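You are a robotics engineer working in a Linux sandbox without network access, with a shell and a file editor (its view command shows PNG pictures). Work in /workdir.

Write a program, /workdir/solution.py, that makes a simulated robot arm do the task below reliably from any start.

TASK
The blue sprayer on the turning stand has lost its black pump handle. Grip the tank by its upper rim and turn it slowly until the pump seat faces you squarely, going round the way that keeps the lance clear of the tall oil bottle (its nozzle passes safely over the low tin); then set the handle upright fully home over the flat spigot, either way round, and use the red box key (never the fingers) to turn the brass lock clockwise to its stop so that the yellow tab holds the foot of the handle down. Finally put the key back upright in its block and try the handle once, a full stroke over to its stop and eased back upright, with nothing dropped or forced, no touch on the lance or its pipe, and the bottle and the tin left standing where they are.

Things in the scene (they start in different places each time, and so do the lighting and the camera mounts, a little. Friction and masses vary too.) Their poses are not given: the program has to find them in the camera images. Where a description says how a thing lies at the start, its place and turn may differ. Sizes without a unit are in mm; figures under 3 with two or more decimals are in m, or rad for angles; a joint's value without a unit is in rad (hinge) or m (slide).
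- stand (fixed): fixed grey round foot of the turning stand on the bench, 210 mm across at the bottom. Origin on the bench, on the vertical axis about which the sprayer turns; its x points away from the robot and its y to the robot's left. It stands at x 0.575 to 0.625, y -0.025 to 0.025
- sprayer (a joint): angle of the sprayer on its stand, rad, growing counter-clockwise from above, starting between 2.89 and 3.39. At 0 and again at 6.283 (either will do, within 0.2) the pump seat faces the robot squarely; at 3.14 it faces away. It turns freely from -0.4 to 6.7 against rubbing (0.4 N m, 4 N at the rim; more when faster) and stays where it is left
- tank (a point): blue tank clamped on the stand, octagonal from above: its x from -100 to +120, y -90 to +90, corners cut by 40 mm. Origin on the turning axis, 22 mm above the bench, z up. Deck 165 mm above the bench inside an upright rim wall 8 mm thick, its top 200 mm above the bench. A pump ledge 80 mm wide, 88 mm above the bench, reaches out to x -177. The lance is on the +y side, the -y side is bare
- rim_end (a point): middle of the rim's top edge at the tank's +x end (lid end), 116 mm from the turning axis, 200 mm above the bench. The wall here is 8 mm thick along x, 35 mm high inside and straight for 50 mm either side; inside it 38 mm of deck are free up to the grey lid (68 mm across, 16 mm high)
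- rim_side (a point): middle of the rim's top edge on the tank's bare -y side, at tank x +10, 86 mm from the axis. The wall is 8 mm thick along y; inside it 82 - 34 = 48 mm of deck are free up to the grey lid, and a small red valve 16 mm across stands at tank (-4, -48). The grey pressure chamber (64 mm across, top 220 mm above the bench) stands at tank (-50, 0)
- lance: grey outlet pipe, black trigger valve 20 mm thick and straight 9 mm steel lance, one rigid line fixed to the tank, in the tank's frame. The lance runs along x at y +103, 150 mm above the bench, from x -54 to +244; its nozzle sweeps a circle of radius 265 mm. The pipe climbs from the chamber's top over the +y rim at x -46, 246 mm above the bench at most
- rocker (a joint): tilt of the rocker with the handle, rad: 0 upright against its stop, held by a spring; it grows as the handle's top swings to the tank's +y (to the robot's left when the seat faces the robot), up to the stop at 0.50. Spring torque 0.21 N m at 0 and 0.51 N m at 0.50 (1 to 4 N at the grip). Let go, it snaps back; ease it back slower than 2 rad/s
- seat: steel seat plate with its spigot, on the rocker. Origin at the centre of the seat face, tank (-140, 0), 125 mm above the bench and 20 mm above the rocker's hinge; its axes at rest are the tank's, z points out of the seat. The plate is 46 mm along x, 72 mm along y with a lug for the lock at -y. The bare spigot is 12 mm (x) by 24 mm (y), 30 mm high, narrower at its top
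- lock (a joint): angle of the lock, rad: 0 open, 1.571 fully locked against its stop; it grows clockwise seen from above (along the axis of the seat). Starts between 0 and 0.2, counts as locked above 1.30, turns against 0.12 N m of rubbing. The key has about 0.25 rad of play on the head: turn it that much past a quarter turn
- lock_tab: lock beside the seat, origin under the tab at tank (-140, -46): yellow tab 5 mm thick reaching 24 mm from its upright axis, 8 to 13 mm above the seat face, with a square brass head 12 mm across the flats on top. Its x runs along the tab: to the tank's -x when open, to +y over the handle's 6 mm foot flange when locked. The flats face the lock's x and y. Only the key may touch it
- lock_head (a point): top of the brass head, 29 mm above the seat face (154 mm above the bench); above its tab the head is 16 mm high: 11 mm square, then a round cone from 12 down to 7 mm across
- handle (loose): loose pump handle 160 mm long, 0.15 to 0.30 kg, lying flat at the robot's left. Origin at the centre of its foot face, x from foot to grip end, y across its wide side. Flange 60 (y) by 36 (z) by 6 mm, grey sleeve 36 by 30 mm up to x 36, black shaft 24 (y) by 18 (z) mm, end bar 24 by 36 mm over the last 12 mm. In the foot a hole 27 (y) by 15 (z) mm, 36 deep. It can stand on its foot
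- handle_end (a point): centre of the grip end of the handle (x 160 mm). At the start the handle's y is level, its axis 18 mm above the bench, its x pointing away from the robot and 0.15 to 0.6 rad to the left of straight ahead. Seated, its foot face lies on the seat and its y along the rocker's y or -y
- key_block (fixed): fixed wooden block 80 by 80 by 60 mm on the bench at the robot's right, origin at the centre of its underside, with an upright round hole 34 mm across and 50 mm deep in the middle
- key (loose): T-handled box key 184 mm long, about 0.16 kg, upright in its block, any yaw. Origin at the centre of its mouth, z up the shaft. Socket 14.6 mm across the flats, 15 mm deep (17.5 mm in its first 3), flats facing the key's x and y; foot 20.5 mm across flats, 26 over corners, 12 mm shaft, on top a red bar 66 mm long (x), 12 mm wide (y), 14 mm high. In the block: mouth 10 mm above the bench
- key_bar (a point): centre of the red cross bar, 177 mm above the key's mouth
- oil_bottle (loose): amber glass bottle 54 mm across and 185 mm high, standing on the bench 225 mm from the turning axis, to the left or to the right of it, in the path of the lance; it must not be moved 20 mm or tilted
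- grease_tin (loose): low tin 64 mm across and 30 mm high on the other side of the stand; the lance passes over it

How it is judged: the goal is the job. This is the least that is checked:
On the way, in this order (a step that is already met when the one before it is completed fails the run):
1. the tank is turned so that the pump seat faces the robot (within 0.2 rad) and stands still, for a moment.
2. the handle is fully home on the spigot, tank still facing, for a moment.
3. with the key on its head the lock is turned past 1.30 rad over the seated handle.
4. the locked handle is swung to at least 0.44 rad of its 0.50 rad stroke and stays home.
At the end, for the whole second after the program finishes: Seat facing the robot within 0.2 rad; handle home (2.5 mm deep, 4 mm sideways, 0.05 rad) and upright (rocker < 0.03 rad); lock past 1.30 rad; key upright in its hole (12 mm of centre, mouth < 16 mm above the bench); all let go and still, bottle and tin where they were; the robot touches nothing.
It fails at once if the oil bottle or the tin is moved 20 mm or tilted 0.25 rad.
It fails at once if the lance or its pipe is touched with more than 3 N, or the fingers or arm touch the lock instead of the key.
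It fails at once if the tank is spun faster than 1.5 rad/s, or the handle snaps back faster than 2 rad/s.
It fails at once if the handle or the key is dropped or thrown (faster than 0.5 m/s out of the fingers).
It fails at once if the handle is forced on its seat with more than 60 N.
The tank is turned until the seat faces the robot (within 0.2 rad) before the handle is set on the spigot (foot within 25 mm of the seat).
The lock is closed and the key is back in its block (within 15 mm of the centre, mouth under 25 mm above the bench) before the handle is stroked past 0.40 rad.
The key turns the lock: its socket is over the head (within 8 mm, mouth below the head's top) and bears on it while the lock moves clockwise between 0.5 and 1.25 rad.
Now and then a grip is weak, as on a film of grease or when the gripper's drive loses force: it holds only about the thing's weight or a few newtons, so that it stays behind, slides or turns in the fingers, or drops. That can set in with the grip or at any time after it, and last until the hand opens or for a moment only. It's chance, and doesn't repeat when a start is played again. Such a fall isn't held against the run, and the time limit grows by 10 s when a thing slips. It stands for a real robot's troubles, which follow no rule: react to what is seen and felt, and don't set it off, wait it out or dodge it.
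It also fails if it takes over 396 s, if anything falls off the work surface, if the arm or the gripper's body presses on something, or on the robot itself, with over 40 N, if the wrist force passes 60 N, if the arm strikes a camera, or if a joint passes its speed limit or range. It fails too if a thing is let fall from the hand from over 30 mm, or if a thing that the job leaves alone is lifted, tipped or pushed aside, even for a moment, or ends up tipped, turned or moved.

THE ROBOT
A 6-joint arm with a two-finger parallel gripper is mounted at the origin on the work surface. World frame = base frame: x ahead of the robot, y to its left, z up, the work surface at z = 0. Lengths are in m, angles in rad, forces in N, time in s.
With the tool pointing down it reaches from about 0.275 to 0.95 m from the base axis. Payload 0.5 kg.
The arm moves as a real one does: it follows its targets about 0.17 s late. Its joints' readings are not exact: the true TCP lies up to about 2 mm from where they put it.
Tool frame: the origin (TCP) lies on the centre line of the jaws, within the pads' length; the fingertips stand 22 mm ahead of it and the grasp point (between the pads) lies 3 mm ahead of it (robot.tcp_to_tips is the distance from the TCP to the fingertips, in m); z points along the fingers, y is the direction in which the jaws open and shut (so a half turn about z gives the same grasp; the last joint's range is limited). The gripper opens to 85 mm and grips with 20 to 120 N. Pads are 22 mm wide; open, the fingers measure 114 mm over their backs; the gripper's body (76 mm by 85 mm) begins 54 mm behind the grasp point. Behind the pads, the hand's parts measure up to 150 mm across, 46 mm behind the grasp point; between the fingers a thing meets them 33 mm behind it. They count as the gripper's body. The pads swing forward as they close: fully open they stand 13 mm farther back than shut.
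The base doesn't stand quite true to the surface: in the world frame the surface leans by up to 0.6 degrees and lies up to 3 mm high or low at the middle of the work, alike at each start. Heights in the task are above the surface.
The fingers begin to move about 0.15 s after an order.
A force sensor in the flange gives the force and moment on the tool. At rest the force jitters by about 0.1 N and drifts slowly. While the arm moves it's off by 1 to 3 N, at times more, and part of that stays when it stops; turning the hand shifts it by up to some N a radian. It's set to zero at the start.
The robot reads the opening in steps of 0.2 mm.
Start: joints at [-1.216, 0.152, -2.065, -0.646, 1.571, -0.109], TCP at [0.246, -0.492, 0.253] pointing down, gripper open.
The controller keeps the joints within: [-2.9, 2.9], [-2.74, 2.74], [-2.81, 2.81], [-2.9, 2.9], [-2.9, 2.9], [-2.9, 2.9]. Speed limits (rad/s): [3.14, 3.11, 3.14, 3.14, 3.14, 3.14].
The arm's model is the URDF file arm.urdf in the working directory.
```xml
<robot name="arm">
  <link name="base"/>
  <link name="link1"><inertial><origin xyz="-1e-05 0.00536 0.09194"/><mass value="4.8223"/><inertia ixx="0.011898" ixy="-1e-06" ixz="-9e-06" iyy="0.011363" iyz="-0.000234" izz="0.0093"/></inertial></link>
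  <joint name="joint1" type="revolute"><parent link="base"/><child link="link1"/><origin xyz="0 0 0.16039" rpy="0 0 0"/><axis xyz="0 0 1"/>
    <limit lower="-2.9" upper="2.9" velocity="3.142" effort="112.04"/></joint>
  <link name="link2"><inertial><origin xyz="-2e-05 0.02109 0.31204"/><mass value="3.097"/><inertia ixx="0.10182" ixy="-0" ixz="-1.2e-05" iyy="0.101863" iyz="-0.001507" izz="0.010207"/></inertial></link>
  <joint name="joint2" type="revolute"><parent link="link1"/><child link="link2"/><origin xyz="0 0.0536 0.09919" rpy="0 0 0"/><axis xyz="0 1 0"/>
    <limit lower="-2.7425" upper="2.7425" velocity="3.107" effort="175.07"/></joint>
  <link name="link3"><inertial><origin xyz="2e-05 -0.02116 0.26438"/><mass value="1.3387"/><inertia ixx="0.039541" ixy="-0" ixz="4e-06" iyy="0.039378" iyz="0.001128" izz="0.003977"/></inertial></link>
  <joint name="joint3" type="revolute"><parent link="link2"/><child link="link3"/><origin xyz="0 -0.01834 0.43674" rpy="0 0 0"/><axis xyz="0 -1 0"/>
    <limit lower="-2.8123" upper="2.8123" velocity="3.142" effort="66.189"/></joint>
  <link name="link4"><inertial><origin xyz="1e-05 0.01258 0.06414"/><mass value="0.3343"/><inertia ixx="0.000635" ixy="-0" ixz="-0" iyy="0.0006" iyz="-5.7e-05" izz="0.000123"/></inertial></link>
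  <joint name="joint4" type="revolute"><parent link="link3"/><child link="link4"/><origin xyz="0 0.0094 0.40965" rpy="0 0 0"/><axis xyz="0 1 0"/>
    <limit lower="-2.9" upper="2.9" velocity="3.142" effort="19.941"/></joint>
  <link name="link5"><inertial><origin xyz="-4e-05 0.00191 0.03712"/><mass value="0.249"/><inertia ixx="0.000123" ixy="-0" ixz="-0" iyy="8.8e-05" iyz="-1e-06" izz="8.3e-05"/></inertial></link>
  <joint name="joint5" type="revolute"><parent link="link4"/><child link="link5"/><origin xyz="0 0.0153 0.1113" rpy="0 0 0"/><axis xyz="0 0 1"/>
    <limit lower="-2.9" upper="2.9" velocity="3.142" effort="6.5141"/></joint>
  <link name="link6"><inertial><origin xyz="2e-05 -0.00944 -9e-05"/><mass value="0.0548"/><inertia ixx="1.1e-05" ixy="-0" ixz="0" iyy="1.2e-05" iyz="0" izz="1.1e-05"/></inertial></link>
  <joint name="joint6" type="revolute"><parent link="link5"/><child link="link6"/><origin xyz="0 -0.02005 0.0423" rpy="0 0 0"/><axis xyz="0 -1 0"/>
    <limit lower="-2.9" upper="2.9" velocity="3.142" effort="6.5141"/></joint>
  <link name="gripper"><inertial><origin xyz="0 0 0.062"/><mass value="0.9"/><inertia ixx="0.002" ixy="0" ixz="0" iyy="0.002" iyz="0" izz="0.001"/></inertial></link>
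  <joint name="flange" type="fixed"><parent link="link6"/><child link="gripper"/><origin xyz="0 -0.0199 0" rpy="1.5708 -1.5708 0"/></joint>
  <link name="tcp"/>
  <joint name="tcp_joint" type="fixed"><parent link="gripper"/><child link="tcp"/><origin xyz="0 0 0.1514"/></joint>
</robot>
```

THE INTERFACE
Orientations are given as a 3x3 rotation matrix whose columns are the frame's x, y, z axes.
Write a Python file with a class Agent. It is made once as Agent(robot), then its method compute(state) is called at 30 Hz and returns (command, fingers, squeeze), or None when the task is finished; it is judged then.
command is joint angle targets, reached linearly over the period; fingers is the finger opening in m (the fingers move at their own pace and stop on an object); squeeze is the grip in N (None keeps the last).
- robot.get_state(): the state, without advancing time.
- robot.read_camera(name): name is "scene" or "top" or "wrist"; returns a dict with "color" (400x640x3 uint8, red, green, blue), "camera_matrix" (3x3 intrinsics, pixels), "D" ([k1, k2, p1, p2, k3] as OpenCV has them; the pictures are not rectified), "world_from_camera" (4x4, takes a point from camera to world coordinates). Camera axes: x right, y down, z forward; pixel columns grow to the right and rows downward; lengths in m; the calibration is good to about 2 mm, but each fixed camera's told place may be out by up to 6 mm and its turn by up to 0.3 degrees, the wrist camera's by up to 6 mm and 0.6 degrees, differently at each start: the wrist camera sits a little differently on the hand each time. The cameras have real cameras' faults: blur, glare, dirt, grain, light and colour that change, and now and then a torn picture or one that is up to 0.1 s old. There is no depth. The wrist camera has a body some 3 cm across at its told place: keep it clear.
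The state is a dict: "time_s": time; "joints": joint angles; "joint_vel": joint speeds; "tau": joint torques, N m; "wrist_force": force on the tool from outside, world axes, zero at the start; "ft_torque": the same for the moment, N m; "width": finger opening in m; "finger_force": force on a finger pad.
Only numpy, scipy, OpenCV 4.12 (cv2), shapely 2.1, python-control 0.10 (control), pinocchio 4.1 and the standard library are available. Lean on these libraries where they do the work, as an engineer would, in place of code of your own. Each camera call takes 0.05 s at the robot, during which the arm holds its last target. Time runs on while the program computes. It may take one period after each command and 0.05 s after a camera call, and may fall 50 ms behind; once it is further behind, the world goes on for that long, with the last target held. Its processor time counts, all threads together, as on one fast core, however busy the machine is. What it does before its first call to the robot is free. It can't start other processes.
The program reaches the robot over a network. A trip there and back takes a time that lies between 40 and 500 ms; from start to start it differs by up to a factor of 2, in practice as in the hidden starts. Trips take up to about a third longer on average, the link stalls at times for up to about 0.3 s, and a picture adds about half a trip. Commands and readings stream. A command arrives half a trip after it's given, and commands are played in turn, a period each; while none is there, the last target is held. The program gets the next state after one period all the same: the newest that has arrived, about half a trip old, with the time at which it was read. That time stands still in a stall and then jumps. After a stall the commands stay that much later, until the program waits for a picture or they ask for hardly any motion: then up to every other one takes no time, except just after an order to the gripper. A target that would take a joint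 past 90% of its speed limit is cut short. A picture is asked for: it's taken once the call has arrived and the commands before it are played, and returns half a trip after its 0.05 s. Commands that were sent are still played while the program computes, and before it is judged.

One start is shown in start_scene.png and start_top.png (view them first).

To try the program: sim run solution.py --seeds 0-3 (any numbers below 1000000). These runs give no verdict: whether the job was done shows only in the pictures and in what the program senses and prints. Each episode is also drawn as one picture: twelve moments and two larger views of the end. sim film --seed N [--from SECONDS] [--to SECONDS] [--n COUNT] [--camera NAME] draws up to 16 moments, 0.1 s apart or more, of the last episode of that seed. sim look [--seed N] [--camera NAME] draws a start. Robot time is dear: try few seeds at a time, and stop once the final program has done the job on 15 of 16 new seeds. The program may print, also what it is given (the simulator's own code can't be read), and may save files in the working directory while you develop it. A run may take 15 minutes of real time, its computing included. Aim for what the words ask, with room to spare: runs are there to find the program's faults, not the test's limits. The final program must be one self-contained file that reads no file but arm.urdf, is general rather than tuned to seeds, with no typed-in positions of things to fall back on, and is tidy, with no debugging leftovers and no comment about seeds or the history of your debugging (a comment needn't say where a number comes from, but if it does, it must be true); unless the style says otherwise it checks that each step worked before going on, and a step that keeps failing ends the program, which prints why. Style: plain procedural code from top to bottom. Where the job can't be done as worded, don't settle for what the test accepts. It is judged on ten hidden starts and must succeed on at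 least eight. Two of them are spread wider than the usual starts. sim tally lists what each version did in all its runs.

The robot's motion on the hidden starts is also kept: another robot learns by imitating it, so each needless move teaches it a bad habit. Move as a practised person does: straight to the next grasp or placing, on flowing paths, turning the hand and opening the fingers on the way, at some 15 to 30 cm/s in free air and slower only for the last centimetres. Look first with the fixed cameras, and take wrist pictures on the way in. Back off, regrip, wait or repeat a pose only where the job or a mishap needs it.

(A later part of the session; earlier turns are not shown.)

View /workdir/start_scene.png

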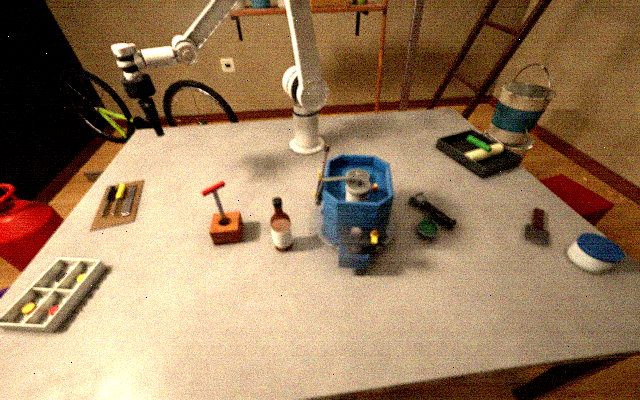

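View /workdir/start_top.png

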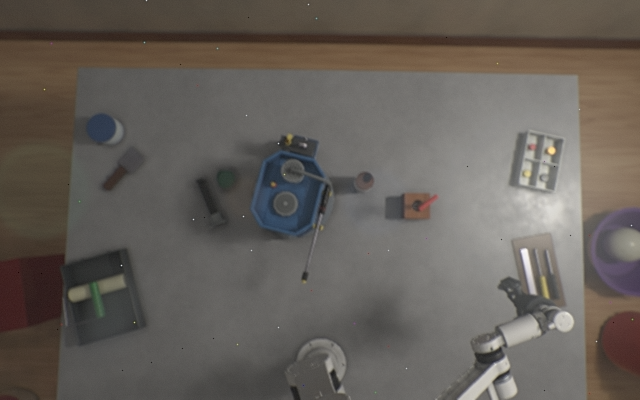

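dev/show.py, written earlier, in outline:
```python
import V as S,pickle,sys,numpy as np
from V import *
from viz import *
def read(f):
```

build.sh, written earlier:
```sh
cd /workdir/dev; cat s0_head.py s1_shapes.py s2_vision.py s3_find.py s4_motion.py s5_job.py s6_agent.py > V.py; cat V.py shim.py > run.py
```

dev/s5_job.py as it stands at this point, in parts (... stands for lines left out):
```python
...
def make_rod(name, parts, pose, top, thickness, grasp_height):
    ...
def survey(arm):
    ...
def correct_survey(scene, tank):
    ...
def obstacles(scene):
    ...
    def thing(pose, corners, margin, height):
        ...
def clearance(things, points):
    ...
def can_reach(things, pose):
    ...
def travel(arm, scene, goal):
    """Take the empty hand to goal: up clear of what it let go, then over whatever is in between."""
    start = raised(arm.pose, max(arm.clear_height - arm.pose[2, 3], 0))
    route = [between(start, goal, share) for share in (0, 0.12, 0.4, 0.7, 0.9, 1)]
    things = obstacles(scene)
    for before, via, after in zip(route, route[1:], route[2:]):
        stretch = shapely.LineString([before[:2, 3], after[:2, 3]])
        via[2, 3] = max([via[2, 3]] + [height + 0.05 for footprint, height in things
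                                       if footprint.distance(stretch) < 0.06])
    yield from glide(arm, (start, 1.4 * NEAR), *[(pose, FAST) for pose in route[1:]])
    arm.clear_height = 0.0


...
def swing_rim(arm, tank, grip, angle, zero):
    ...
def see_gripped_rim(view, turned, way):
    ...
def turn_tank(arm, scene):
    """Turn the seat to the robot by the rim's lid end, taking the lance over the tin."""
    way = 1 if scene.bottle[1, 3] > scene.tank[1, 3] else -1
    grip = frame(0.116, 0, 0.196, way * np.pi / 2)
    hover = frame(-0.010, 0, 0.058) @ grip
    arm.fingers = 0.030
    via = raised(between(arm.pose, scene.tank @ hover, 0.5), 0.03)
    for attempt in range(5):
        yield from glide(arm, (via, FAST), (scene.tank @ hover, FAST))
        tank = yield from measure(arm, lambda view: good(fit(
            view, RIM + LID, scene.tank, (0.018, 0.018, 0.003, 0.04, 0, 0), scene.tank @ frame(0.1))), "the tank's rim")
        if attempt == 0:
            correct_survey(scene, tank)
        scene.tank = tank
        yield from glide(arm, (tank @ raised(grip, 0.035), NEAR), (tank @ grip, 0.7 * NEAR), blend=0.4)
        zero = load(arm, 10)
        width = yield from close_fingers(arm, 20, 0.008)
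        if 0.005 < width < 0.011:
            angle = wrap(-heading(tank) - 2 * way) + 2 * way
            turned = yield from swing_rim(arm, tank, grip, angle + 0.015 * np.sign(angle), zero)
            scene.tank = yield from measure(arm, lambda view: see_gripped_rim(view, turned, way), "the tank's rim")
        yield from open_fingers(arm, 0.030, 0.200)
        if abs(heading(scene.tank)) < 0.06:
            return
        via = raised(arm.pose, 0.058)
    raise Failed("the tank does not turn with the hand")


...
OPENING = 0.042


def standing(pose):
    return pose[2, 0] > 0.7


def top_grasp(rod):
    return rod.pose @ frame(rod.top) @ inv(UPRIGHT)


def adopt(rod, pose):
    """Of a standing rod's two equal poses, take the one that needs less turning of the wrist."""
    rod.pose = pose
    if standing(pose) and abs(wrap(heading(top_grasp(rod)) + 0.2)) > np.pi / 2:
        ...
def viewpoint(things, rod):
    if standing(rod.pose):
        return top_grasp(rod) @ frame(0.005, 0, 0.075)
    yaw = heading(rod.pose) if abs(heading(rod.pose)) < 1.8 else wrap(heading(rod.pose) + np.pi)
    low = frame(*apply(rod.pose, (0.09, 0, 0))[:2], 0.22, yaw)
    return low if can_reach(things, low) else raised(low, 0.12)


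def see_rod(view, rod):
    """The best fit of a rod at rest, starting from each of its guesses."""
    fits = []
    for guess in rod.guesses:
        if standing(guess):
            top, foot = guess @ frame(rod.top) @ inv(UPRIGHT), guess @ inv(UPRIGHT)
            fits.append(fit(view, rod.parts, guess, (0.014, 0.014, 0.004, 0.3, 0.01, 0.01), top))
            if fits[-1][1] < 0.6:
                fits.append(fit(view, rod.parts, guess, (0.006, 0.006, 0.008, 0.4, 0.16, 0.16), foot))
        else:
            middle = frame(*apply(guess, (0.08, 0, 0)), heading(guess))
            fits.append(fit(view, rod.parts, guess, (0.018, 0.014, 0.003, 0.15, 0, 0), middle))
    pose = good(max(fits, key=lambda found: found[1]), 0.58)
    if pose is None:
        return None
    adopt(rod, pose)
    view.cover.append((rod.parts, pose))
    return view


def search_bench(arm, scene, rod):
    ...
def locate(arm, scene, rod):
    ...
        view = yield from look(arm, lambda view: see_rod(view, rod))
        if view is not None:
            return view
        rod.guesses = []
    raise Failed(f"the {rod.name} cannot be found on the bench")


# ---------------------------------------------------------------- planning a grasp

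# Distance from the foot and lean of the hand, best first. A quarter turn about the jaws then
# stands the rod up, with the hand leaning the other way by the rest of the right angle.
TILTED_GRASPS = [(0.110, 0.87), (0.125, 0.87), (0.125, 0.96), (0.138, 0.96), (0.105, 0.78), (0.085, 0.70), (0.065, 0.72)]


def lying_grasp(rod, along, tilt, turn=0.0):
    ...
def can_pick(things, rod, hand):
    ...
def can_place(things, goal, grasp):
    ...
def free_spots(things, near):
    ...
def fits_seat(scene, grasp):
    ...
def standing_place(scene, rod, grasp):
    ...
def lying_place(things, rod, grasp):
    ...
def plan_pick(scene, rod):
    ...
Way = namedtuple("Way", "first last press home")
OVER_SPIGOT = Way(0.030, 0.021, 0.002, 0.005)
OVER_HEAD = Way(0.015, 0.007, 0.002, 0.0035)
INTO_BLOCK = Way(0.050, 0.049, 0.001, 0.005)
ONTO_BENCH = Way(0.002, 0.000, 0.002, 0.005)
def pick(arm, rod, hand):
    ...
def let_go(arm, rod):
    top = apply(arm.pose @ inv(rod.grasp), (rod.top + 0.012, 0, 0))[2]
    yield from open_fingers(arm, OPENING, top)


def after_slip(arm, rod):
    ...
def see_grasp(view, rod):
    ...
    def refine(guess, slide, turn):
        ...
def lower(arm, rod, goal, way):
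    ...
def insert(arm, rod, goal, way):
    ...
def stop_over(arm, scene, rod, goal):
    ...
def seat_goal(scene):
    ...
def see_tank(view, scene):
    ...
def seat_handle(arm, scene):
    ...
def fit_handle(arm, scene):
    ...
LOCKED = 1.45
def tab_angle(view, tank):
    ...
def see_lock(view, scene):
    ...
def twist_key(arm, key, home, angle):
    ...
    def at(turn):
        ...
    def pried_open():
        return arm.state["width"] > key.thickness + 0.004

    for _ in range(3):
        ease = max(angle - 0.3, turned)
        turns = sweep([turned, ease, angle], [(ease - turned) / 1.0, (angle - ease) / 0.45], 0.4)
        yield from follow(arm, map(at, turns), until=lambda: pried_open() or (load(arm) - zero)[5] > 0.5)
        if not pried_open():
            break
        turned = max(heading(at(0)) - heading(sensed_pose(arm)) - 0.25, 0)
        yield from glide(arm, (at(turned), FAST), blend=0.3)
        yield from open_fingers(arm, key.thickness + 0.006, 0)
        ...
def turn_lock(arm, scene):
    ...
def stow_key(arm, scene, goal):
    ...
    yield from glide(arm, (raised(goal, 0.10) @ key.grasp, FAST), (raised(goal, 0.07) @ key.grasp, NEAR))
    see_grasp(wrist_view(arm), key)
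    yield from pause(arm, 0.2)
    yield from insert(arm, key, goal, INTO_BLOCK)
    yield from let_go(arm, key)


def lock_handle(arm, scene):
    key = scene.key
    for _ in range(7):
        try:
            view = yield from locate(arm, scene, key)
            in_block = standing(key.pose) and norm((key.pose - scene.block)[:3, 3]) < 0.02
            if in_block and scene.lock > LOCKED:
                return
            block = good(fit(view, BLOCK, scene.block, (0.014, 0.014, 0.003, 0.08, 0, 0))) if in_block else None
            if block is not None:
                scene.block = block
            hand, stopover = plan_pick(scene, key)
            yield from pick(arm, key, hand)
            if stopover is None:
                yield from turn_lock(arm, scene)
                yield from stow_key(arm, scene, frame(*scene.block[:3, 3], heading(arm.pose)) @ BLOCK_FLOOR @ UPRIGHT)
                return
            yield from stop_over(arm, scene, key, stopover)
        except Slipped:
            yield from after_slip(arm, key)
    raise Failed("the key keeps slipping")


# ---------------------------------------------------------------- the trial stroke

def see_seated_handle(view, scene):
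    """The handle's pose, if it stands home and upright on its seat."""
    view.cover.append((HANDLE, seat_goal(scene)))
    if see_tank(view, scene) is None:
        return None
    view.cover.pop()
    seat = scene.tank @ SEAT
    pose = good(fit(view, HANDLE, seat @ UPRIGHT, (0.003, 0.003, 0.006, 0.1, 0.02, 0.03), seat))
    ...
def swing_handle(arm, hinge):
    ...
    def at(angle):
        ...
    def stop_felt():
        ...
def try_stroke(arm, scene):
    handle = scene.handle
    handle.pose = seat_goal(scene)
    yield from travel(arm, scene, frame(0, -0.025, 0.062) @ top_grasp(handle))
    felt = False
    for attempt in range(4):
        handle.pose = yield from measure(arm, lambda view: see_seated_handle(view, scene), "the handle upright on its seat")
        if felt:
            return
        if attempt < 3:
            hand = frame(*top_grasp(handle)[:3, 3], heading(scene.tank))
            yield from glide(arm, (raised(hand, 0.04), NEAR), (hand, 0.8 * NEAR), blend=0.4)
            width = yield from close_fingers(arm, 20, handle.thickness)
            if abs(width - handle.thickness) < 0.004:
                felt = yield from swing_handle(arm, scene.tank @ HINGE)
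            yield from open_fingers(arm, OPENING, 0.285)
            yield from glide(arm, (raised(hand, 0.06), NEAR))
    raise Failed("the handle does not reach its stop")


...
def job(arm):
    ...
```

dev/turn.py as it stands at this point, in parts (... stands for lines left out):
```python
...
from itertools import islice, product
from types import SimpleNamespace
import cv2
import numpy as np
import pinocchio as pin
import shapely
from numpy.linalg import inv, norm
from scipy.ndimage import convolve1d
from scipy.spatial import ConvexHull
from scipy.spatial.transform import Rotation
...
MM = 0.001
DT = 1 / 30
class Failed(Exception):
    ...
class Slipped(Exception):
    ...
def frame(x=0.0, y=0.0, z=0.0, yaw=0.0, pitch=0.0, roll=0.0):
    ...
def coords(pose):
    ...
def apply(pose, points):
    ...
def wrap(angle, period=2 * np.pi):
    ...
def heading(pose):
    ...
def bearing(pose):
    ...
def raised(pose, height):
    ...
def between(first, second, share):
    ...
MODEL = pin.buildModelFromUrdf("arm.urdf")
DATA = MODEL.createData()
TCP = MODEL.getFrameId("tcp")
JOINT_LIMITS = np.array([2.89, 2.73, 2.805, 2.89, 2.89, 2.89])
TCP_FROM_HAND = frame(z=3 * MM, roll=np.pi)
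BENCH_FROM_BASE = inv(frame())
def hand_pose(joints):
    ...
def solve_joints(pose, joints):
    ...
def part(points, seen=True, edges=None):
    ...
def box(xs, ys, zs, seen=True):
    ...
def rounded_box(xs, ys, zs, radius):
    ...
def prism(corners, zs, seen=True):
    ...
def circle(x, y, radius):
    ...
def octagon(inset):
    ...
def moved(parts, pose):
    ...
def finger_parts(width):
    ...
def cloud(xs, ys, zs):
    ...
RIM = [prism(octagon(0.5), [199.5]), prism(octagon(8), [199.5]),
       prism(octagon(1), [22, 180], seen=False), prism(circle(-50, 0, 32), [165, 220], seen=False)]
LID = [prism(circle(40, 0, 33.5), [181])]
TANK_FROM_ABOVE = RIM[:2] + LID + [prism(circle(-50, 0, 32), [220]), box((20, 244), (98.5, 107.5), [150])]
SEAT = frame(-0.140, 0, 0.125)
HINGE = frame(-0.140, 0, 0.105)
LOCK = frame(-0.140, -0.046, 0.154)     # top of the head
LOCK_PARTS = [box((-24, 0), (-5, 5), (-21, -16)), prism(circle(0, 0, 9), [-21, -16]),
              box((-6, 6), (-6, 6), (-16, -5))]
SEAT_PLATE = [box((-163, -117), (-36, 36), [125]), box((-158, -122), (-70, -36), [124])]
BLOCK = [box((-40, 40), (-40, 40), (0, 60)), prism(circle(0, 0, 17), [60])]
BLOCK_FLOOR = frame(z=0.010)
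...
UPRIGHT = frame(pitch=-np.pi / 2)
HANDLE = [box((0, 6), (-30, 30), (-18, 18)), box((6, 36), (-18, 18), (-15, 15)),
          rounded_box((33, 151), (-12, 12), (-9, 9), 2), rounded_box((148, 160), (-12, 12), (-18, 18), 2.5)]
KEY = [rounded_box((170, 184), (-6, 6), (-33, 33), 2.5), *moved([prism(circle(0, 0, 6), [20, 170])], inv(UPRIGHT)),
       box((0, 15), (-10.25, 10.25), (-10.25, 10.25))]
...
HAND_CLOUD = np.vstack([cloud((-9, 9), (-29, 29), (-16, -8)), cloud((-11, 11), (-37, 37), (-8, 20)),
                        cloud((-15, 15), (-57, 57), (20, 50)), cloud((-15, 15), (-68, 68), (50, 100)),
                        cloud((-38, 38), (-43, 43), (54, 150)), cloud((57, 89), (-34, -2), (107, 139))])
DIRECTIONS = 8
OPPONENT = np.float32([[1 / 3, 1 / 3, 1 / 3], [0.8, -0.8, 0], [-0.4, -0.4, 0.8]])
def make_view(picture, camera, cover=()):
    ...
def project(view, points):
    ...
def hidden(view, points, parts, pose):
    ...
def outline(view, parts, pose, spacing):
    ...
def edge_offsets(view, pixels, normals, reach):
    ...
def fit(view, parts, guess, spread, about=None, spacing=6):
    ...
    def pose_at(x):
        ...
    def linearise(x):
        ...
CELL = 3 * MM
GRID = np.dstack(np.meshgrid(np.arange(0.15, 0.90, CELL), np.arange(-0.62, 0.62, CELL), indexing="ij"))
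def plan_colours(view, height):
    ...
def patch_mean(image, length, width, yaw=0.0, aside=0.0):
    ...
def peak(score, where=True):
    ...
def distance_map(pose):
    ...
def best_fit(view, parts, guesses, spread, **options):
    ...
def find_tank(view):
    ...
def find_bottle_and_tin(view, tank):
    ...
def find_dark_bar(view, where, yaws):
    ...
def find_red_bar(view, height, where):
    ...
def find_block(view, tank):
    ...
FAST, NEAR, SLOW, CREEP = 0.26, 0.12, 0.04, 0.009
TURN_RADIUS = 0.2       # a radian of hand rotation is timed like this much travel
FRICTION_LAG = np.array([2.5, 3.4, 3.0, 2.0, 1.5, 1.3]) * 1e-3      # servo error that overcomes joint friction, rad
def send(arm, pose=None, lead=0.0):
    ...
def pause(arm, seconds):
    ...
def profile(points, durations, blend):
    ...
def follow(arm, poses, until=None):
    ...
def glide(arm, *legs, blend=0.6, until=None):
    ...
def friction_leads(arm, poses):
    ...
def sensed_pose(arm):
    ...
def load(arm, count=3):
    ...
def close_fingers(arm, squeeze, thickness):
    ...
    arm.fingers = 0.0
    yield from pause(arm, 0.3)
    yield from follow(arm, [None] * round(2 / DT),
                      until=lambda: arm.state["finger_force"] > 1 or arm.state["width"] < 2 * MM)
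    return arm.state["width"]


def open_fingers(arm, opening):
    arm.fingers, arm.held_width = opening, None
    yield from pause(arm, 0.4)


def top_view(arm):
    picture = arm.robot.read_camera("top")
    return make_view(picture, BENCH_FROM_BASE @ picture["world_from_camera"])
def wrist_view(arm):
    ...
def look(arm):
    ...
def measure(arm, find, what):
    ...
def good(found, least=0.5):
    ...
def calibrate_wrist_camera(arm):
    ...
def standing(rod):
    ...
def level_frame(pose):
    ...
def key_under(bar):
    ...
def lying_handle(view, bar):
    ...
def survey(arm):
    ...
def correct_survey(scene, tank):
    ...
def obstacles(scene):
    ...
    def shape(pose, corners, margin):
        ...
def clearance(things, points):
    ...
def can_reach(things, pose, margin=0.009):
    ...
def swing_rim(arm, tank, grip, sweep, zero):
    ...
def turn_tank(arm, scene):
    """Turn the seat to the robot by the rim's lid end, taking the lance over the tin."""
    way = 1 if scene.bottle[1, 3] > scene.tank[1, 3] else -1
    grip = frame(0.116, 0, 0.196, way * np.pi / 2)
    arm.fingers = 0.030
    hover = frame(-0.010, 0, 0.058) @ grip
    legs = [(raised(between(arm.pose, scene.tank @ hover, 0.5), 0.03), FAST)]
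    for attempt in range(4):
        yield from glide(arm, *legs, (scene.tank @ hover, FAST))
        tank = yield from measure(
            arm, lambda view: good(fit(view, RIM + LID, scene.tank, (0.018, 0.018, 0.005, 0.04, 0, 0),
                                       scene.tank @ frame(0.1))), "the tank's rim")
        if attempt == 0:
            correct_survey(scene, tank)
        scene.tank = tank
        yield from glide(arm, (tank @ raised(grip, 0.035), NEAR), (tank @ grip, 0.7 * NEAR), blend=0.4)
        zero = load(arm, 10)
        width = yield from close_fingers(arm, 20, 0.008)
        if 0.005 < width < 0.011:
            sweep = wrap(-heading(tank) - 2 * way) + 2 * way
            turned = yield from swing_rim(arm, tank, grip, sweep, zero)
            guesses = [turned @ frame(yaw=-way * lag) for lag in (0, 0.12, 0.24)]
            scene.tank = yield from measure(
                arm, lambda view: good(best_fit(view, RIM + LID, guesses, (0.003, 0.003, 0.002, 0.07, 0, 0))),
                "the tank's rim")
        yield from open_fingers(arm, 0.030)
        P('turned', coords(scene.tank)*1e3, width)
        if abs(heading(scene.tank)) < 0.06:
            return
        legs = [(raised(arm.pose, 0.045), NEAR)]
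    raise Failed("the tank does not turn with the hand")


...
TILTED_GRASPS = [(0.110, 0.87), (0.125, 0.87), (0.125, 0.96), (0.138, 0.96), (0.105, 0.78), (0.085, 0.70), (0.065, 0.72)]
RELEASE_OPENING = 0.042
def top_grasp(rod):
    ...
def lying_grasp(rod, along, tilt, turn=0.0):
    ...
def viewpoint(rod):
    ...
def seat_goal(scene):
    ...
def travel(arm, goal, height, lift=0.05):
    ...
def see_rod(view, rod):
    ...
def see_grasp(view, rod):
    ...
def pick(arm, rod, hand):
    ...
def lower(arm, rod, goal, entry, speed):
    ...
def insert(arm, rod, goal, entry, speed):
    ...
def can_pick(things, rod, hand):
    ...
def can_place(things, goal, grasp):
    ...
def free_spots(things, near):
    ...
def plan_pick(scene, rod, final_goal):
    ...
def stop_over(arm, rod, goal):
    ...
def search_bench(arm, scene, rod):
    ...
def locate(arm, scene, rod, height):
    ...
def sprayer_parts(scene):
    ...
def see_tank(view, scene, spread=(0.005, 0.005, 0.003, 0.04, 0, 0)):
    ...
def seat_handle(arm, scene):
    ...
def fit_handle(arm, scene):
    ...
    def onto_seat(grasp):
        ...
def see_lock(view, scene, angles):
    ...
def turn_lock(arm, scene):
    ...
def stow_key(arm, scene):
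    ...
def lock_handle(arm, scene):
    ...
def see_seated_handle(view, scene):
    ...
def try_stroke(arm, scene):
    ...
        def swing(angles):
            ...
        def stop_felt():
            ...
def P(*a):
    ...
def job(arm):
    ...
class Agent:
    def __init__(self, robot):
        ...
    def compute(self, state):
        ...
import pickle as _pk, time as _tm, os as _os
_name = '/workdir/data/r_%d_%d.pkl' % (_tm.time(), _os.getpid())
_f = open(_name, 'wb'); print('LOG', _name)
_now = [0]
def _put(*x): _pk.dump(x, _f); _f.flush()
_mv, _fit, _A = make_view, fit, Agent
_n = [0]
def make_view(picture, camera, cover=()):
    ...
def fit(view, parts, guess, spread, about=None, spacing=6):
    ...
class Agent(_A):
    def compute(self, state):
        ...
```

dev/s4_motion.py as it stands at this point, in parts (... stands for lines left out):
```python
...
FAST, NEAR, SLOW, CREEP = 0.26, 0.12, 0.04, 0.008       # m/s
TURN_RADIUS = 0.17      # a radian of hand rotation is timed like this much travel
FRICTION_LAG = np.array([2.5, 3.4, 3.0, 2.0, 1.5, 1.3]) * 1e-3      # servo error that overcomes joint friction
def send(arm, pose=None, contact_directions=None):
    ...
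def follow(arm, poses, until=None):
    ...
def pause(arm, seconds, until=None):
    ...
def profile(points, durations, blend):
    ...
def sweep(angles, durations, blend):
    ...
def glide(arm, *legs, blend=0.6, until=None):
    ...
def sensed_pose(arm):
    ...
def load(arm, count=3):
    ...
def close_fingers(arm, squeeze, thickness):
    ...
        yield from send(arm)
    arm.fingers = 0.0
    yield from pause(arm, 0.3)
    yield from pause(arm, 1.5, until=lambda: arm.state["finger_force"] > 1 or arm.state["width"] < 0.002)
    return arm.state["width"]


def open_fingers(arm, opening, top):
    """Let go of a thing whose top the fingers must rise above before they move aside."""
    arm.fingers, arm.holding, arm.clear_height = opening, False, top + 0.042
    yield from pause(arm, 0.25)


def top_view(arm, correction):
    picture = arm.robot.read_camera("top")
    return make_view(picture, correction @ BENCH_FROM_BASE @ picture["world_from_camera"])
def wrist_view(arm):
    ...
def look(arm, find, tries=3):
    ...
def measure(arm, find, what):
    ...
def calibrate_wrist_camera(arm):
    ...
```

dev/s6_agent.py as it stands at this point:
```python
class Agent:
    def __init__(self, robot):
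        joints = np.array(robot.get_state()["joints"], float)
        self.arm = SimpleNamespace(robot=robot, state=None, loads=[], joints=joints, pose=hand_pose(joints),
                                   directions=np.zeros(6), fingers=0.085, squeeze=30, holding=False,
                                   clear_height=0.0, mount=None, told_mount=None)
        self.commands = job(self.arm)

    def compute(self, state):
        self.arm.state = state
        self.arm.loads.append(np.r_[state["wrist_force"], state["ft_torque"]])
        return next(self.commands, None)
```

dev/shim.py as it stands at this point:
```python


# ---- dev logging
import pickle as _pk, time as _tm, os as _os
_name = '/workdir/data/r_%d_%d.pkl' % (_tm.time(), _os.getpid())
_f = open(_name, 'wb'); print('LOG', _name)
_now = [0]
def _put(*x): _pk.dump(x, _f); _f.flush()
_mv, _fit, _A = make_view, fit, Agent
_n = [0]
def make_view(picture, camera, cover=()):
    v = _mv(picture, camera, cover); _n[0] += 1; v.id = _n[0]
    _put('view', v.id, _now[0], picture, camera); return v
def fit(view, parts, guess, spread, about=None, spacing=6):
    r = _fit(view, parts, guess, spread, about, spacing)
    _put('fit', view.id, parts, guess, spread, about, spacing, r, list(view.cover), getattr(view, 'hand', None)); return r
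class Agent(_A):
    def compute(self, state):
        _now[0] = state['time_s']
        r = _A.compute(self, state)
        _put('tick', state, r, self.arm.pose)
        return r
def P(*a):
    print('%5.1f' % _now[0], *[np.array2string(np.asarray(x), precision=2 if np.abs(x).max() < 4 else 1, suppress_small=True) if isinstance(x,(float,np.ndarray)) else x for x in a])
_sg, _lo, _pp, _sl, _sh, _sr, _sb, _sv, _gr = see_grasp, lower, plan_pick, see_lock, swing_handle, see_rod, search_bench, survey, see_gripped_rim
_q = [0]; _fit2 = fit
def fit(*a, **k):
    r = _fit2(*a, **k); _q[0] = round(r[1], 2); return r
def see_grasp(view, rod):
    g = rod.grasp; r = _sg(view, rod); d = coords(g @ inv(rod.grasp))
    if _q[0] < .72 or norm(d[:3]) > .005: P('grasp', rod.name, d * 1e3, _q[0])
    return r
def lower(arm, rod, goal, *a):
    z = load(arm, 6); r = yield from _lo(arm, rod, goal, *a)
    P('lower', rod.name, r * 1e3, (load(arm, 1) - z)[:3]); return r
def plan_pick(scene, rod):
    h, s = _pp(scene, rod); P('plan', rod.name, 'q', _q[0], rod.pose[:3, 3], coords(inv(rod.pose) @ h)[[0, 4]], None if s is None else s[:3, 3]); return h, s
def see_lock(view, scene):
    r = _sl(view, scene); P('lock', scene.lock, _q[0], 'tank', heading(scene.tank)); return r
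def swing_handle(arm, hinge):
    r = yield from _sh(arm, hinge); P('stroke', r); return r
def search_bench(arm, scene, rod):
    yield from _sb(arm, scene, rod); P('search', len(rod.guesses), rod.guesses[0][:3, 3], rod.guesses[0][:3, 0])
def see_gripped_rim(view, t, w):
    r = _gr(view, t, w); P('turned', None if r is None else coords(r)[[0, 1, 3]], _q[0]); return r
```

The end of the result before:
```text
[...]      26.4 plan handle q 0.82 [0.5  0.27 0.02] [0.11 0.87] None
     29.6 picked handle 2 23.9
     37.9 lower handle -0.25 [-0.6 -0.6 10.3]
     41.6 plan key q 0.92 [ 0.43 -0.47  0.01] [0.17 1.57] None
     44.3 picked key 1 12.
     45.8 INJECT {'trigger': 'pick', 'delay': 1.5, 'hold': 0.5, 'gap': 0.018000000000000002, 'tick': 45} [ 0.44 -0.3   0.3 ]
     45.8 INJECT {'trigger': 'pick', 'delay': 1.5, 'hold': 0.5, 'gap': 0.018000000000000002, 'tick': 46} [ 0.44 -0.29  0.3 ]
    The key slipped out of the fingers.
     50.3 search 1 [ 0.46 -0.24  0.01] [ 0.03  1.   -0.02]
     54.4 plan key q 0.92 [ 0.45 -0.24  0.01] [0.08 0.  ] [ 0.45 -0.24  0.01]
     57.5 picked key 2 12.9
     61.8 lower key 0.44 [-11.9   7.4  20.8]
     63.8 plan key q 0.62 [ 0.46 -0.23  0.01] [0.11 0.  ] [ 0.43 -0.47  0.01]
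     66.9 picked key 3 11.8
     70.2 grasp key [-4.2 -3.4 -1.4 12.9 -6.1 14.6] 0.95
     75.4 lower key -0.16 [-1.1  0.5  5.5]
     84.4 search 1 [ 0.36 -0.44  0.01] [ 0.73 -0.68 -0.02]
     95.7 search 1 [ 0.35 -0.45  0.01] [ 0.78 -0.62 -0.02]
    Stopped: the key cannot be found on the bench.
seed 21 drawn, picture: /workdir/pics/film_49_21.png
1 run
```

```bash
cd /workdir; sim film --seed 21 --from 62 --to 90 --n 16; cd dev; python show.py ../data/r_1799219000_14890.pkl 62 104
```

View /workdir/pics/views.png

```text
picture: /workdir/pics/part_0_21.png
```

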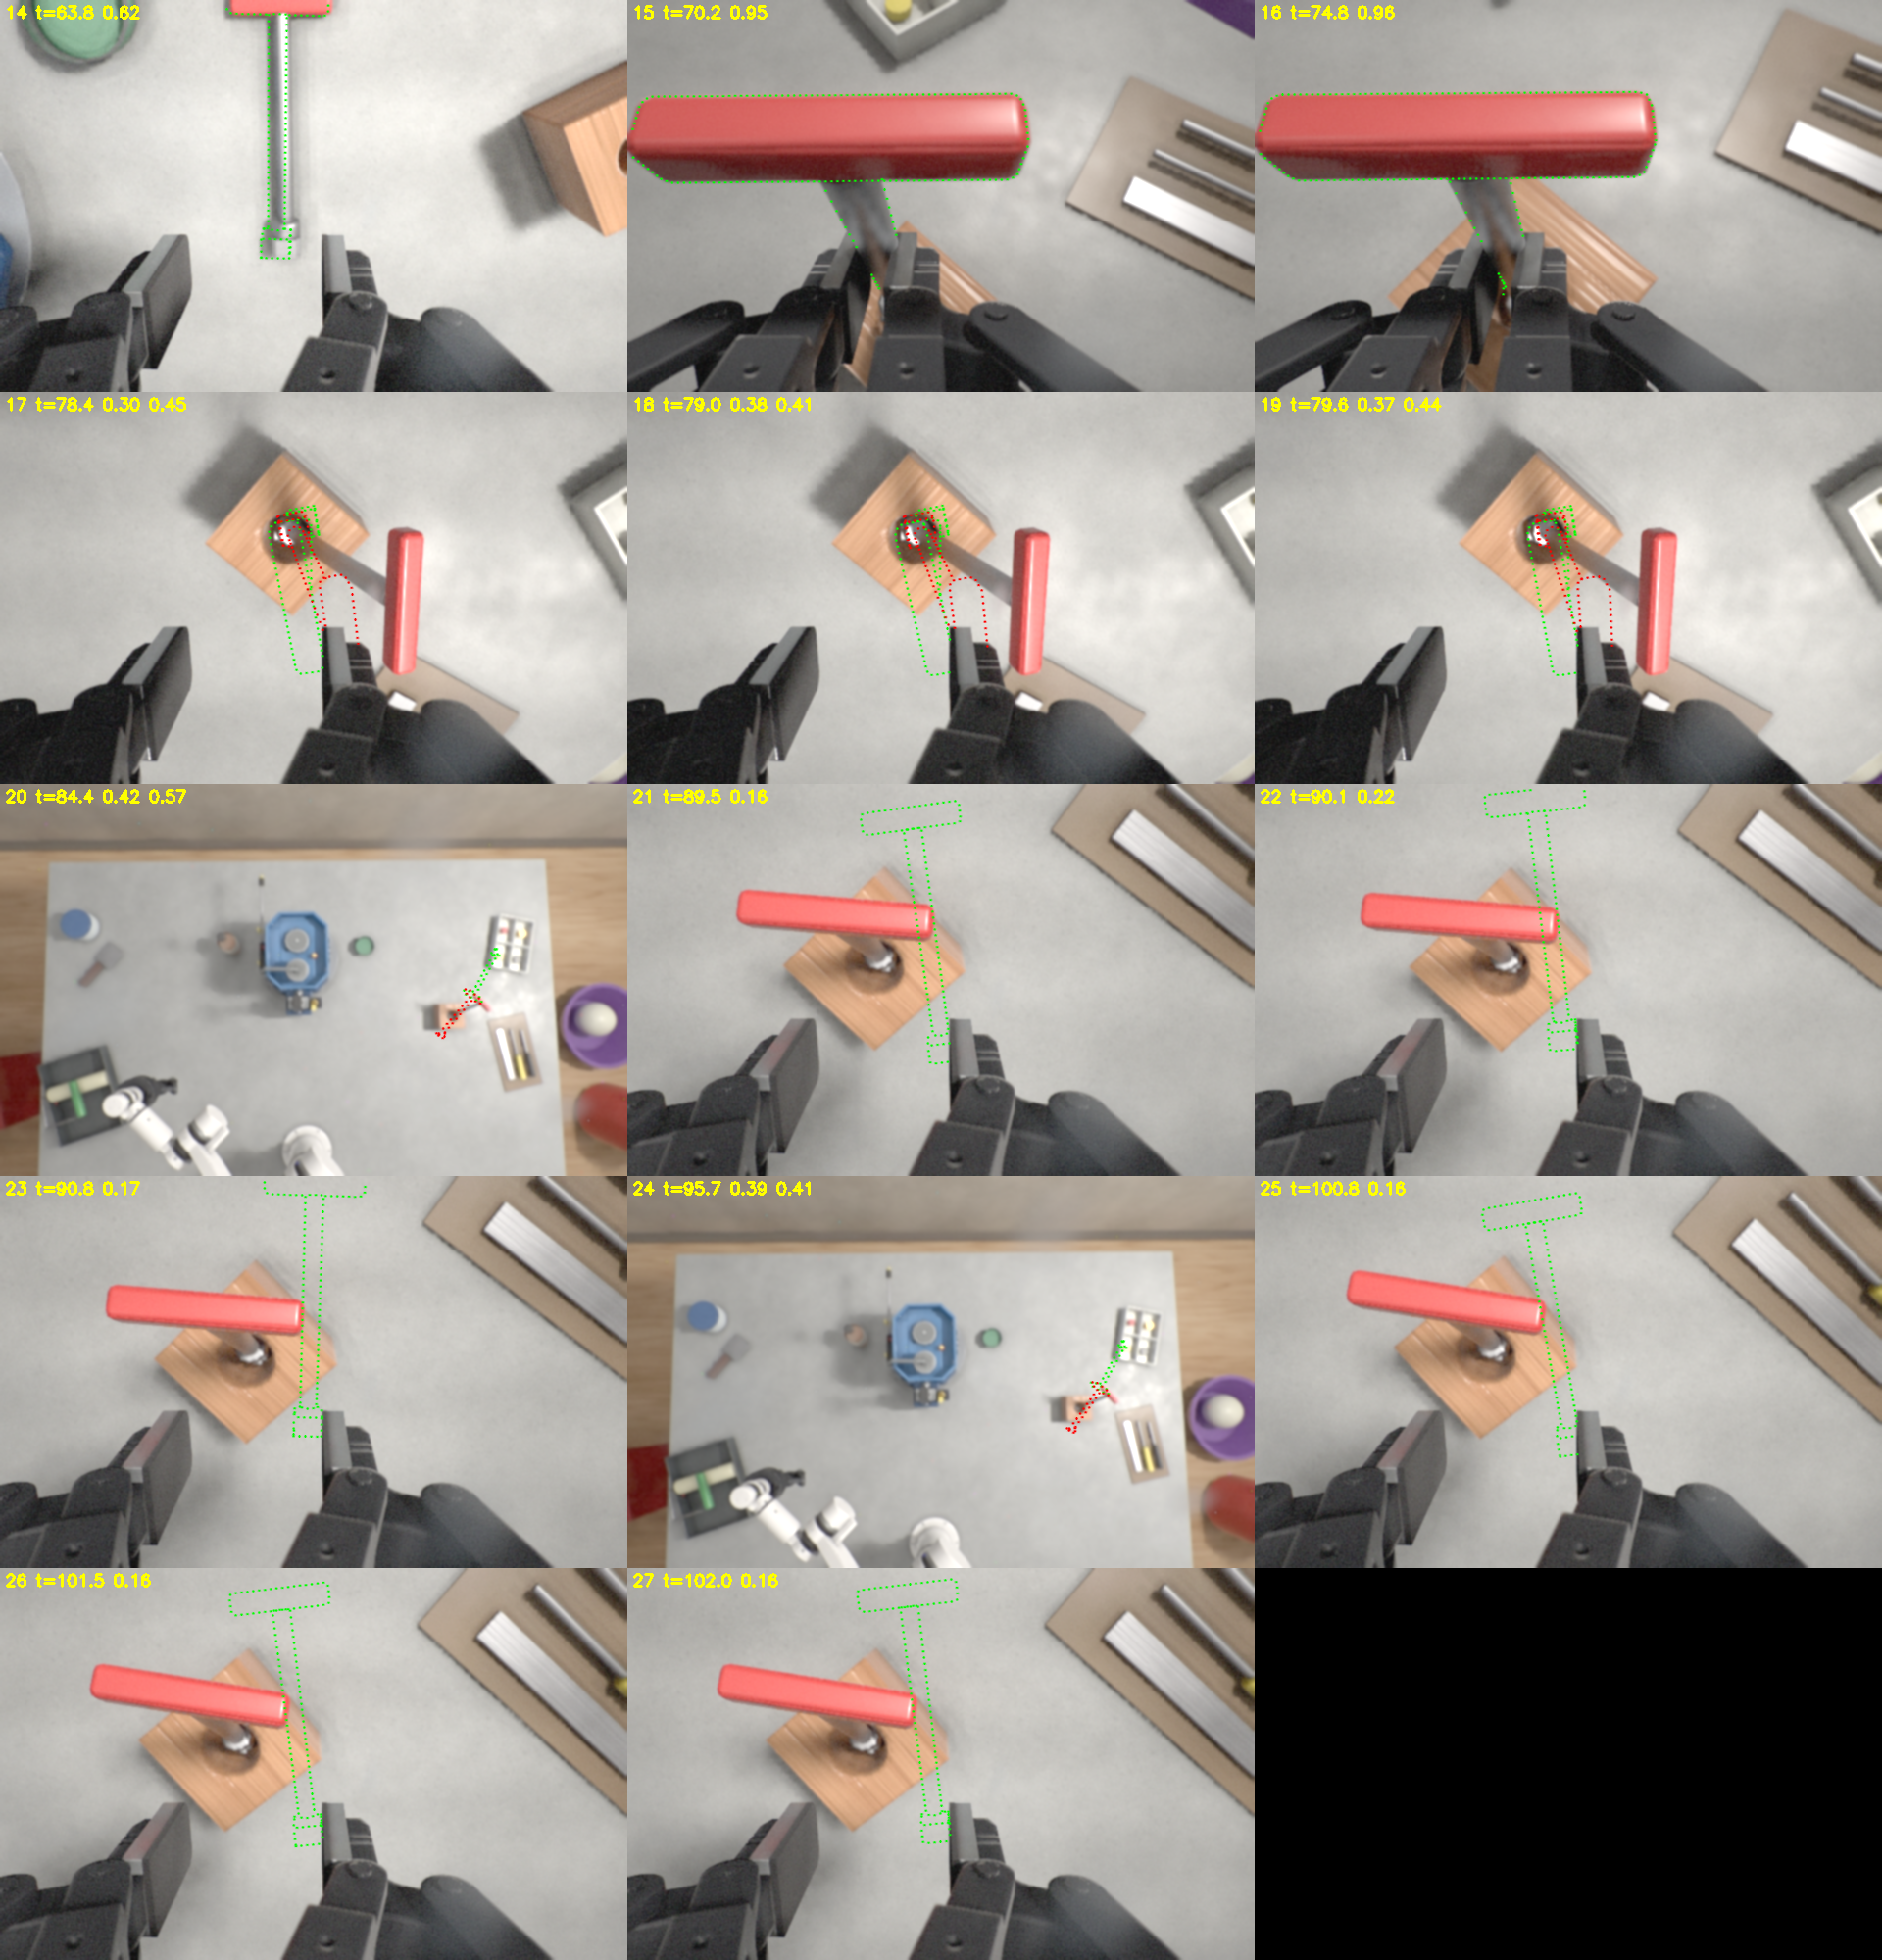

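```bash
cd /workdir/dev; python - <<'E'
s=open('s5_job.py').read()
def rep(a,b,cnt=1):
    global s
    assert s.count(a)>=1,a
    s=s.replace(a,b)
# withdrawal
rep('''    start = raised(arm.pose, max(arm.clear_height - arm.pose[2, 3], 0))
''','''    start = arm.way_out[-1] if arm.way_out else arm.pose
''')
rep('''    yield from glide(arm, (start, 1.4 * NEAR), *[(pose, FAST) for pose in route[1:]])
    arm.clear_height = 0.0
''','''    yield from glide(arm, *[(pose, 1.4 * NEAR) for pose in arm.way_out], *[(pose, FAST) for pose in route[1:]])
    arm.way_out = []
''')
rep('''    """Take the empty hand to goal: up clear of what it let go, then over whatever is in between."""''','''    """Take the empty hand to goal: out from what it let go, then over whatever is in between."""''')
rep('''        yield from open_fingers(arm, 0.030, 0.200)
        if abs(heading(scene.tank)) < 0.06:
            return
        via = raised(arm.pose, 0.058)
''','''        yield from open_fingers(arm, 0.030)
        via = raised(arm.pose, 0.05)
        if abs(heading(scene.tank)) < 0.06:
            arm.way_out = [via]
            return
''')
rep('''    top = apply(arm.pose @ inv(rod.grasp), (rod.top + 0.012, 0, 0))[2]
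    yield from open_fingers(arm, OPENING, top)
''','''    """Open the fingers and plan their way out: up past the rod's top, and first back if the key's bar is across them."""
    top = apply(arm.pose @ inv(rod.grasp), (rod.top + 0.012, 0, 0))[2]
    out = arm.pose @ frame(z=0.07 if abs(rod.grasp[1, 1]) < 0.7 else 0)
    arm.way_out = [out, raised(out, max(top + 0.042 - out[2, 3], 0))]
    yield from open_fingers(arm, OPENING)
''')
rep('open_fingers(arm, key.thickness + 0.006, 0)','open_fingers(arm, key.thickness + 0.006)')
rep('open_fingers(arm, OPENING, 0.285)','open_fingers(arm, OPENING)')
old=s[s.index('def see_rod'):s.index('# ---------------------------------------------------------------- planning a grasp')]
new='''def leaning_key(view, foot):
    """The key standing or leaning on foot, from the place of its red bar, and how red that is."""
    bar, redness = find_red_bar(view, foot[2, 3] + 0.174, distance_map(foot) < 0.065)
    x, y = (bar - foot)[:2, 3] / 0.177
    return frame(*foot[:3, 3], pitch=x, roll=-y) @ frame(yaw=heading(bar)) @ UPRIGHT, redness


def see_rod(view, scene, rod):
    """Fit a rod at rest, starting from each of its guesses; returns the picture if one fits."""
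    fits = []
    for guess in rod.guesses:
        if not standing(guess):
            middle = frame(*apply(guess, (0.08, 0, 0)), heading(guess))
            fits.append(fit(view, rod.parts, guess, (0.018, 0.014, 0.003, 0.15, 0, 0), middle))
            continue
        fits.append(fit(view, rod.parts, guess, (0.014, 0.014, 0.004, 0.3, 0.01, 0.01), top_frame(rod, guess)))
        if fits[-1][1] < 0.75 and rod is scene.key:
            leaning, _ = leaning_key(view, guess)
            fits.append(fit(view, KEY, leaning, (0.008, 0.008, 0.006, 0.25, 0.07, 0.07), top_frame(rod, leaning)))
        elif fits[-1][1] < 0.6:
            fits.append(fit(view, HANDLE, guess, (0.006, 0.006, 0.008, 0.4, 0.16, 0.16), guess @ inv(UPRIGHT)))
    pose = good(max(fits, key=lambda found: found[1]), 0.55)
    if pose is None:
        return None
    adopt(rod, pose)
    view.cover.append((rod.parts, pose))
    return view


def search_bench(arm, scene, rod):
    """After a drop: move out of the top camera's way and guess how the rod may stand or lie."""
    side = 1 if rod is scene.key else -1
    yield from travel(arm, scene, frame(0.28, 0.36 * side, 0.30))
    yield from pause(arm, 0.3)
    view = top_view(arm, scene.top_error)
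    where = (side * (GRID[..., 1] - scene.tank[1, 3]) < 0.15) & (norm(GRID, axis=2) > 0.22) & (abs(GRID[..., 1]) < 0.56)
    for footprint, _ in obstacles(scene):
        where &= ~shapely.contains_xy(footprint.buffer(0.01), GRID[..., 0], GRID[..., 1])
    if rod is scene.key:
        in_block, redness = leaning_key(view, scene.block @ BLOCK_FLOOR)
        bar, redness_on_bench = find_red_bar(view, 0.010, where)
        ways = [bar @ frame(yaw=turn) @ KEY_BESIDE_BAR for turn in (np.pi / 2, -np.pi / 2)]
        lying = [best_fit(view, KEY, ways, (0.008, 0.008, 0, 0.2, 0, 0), about=bar, spacing=2)[0]]
        upright, lies = [in_block], redness < 0.75 * redness_on_bench
    else:
        shaft, darkness = find_dark_bar(view, where, np.arange(20) * np.pi / 20)
        spot, _ = find_dark_spot(view, where)
        ways = [shaft @ frame(yaw=turn) @ rest for turn in (0, np.pi) for rest in HANDLE_RESTS]
        lying = [fit(view, HANDLE, guess, (0.02, 0.008, 0, 0.12, 0, 0), shaft, 2)[0] for guess in ways]
        upright, lies = [spot @ frame(yaw=yaw) @ UPRIGHT for yaw in np.arange(6) * np.pi / 6], darkness > 0.17
    return [lying, upright] if lies else [upright, lying]


def locate(arm, scene, rod):
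    """Go to the rod and see exactly where it is; returns the picture."""
    arm.fingers = OPENING
    places = [rod.guesses] if rod.guesses else []
    for _ in range(4):
        places = places or (yield from search_bench(arm, scene, rod))
        rod.guesses = places.pop(0)
        adopt(rod, rod.guesses[0])
        yield from travel(arm, scene, viewpoint(obstacles(scene), rod))
        view = yield from look(arm, lambda view: see_rod(view, scene, rod))
        if view is not None:
            return view
    raise Failed(f"the {rod.name} cannot be found on the bench")


'''
rep(old,new)
rep('''def top_grasp(rod):
    return rod.pose @ frame(rod.top) @ inv(UPRIGHT)
''','''def top_frame(rod, pose):
    return pose @ frame(rod.top) @ inv(UPRIGHT)


def top_grasp(rod):
    return top_frame(rod, rod.pose)
''')
old=s[s.index('def lock_handle'):s.index('# ---------------------------------------------------------------- the trial stroke')]
new='''def lock_handle(arm, scene):
    """Repeat until the lock is closed and the key is seen upright in its block."""
    key = scene.key
    for _ in range(8):
        try:
            view = yield from locate(arm, scene, key)
            in_block = standing(key.pose) and norm((key.pose - scene.block @ BLOCK_FLOOR)[:3, 3]) < 0.02
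            if in_block and key.pose[2, 0] > np.cos(0.12) and scene.lock > LOCKED:
                return
            block = good(fit(view, BLOCK, scene.block, (0.014, 0.014, 0.003, 0.08, 0, 0))) if in_block else None
            if block is not None:
                scene.block = block
            hand, stopover = plan_pick(scene, key)
            yield from pick(arm, key, hand)
            if stopover is not None:
                yield from stop_over(arm, scene, key, stopover)
                continue
            if scene.lock > LOCKED:
                yield from glide(arm, (raised(arm.pose, 0.06), NEAR))
            else:
                yield from turn_lock(arm, scene)
            yield from stow_key(arm, scene, frame(*scene.block[:3, 3], heading(arm.pose)) @ BLOCK_FLOOR @ UPRIGHT)
        except Slipped:
            yield from after_slip(arm, key)
    raise Failed("the key keeps slipping")


'''
rep(old,new)
open('s5_job.py','w').write(s)
s=open('s4_motion.py').read()
rep('''def open_fingers(arm, opening, top):
    """Let go of a thing whose top the fingers must rise above before they move aside."""
    arm.fingers, arm.holding, arm.clear_height = opening, False, top + 0.042
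''','''def open_fingers(arm, opening):
    arm.fingers, arm.holding = opening, False
''')
open('s4_motion.py','w').write(s)
s=open('s6_agent.py').read(); rep('clear_height=0.0','way_out=[]'); open('s6_agent.py','w').write(s)
s=open('shim.py').read()
rep("""    yield from _sb(arm, scene, rod); P('search', len(rod.guesses), rod.guesses[0][:3, 3], rod.guesses[0][:3, 0])""","""    r = yield from _sb(arm, scene, rod); P('search', len(r[0]), r[0][0][:3, 3], r[0][0][:3, 0]); return r
def see_rod(view, scene, rod):
    r = _sr(view, scene, rod); P('see', rod.name, r is not None, _q[0], rod.pose[:3, 3], rod.pose[:3, 0]); return r""")
open('shim.py','w').write(s)
E
sh build.sh; cat > t25.py <<'E'
from show import *
import time
L=read('../data/r_1799219000_14890.pkl'); V_={x[1]:x for x in L if x[0]=='view'}
ims=[]
for i in (17,21,25):
    x=V_[i]; y=[f for f in L if f[0]=='fit' and f[1]==i][0]; g=[f for f in L if f[0]=='fit' and f[1]==17][0][3]
    v=make_view(x[3],x[4],y[8]); key=make_rod('key',KEY,g,.172,.012,.021); sc=SimpleNamespace(key=key)
    t=time.time();r=see_rod(v,sc,key); print(r is not None,key.pose[:3,3],key.pose[:3,0],time.time()-t)
    v.cover=y[8];print(fit(v,KEY,key.pose,(1e-4,)*6)[1])
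    c=x[3]['color']; im=c[:,:,::-1].copy(); P_,n=outline(v,KEY,key.pose,4)
    for u in project(v,apply(key.pose,P_)): cv2.circle(im,tuple(np.round(u*16).astype(int)),14,(0,255,0),-1,cv2.LINE_AA,4)
    ims.append(im)
x=V_[20]; print(leaning_key(make_view(x[3],x[4]),g))
sheet(ims,'views.png',3)
E
python t25.py
```

View /workdir/pics/views.png

```text
True [ 0.42461313 -0.46674176  0.01177821] [ 0.2327581  -0.2807254   0.93113743] 1.3180570602416992
0.8984375
True [ 0.42543715 -0.46735822  0.01191476] [ 0.2268394  -0.26622861  0.93683841] 0.6623098850250244
0.8739495798319328
True [ 0.42632352 -0.46704529  0.01181309] [ 0.22172123 -0.26758678  0.93767639] 0.3023056983947754
0.8782608695652174
(array([[ 0.20192323, -0.66220758, -0.72160109,  0.42823084],
       [-0.20362996,  0.69229143, -0.69229143, -0.47270365],
       [ 0.95799888,  0.28672932,  0.00494442,  0.01004087],
       [ 0.        ,  0.        ,  0.        ,  1.        ]]), np.float32(0.4781812))
```

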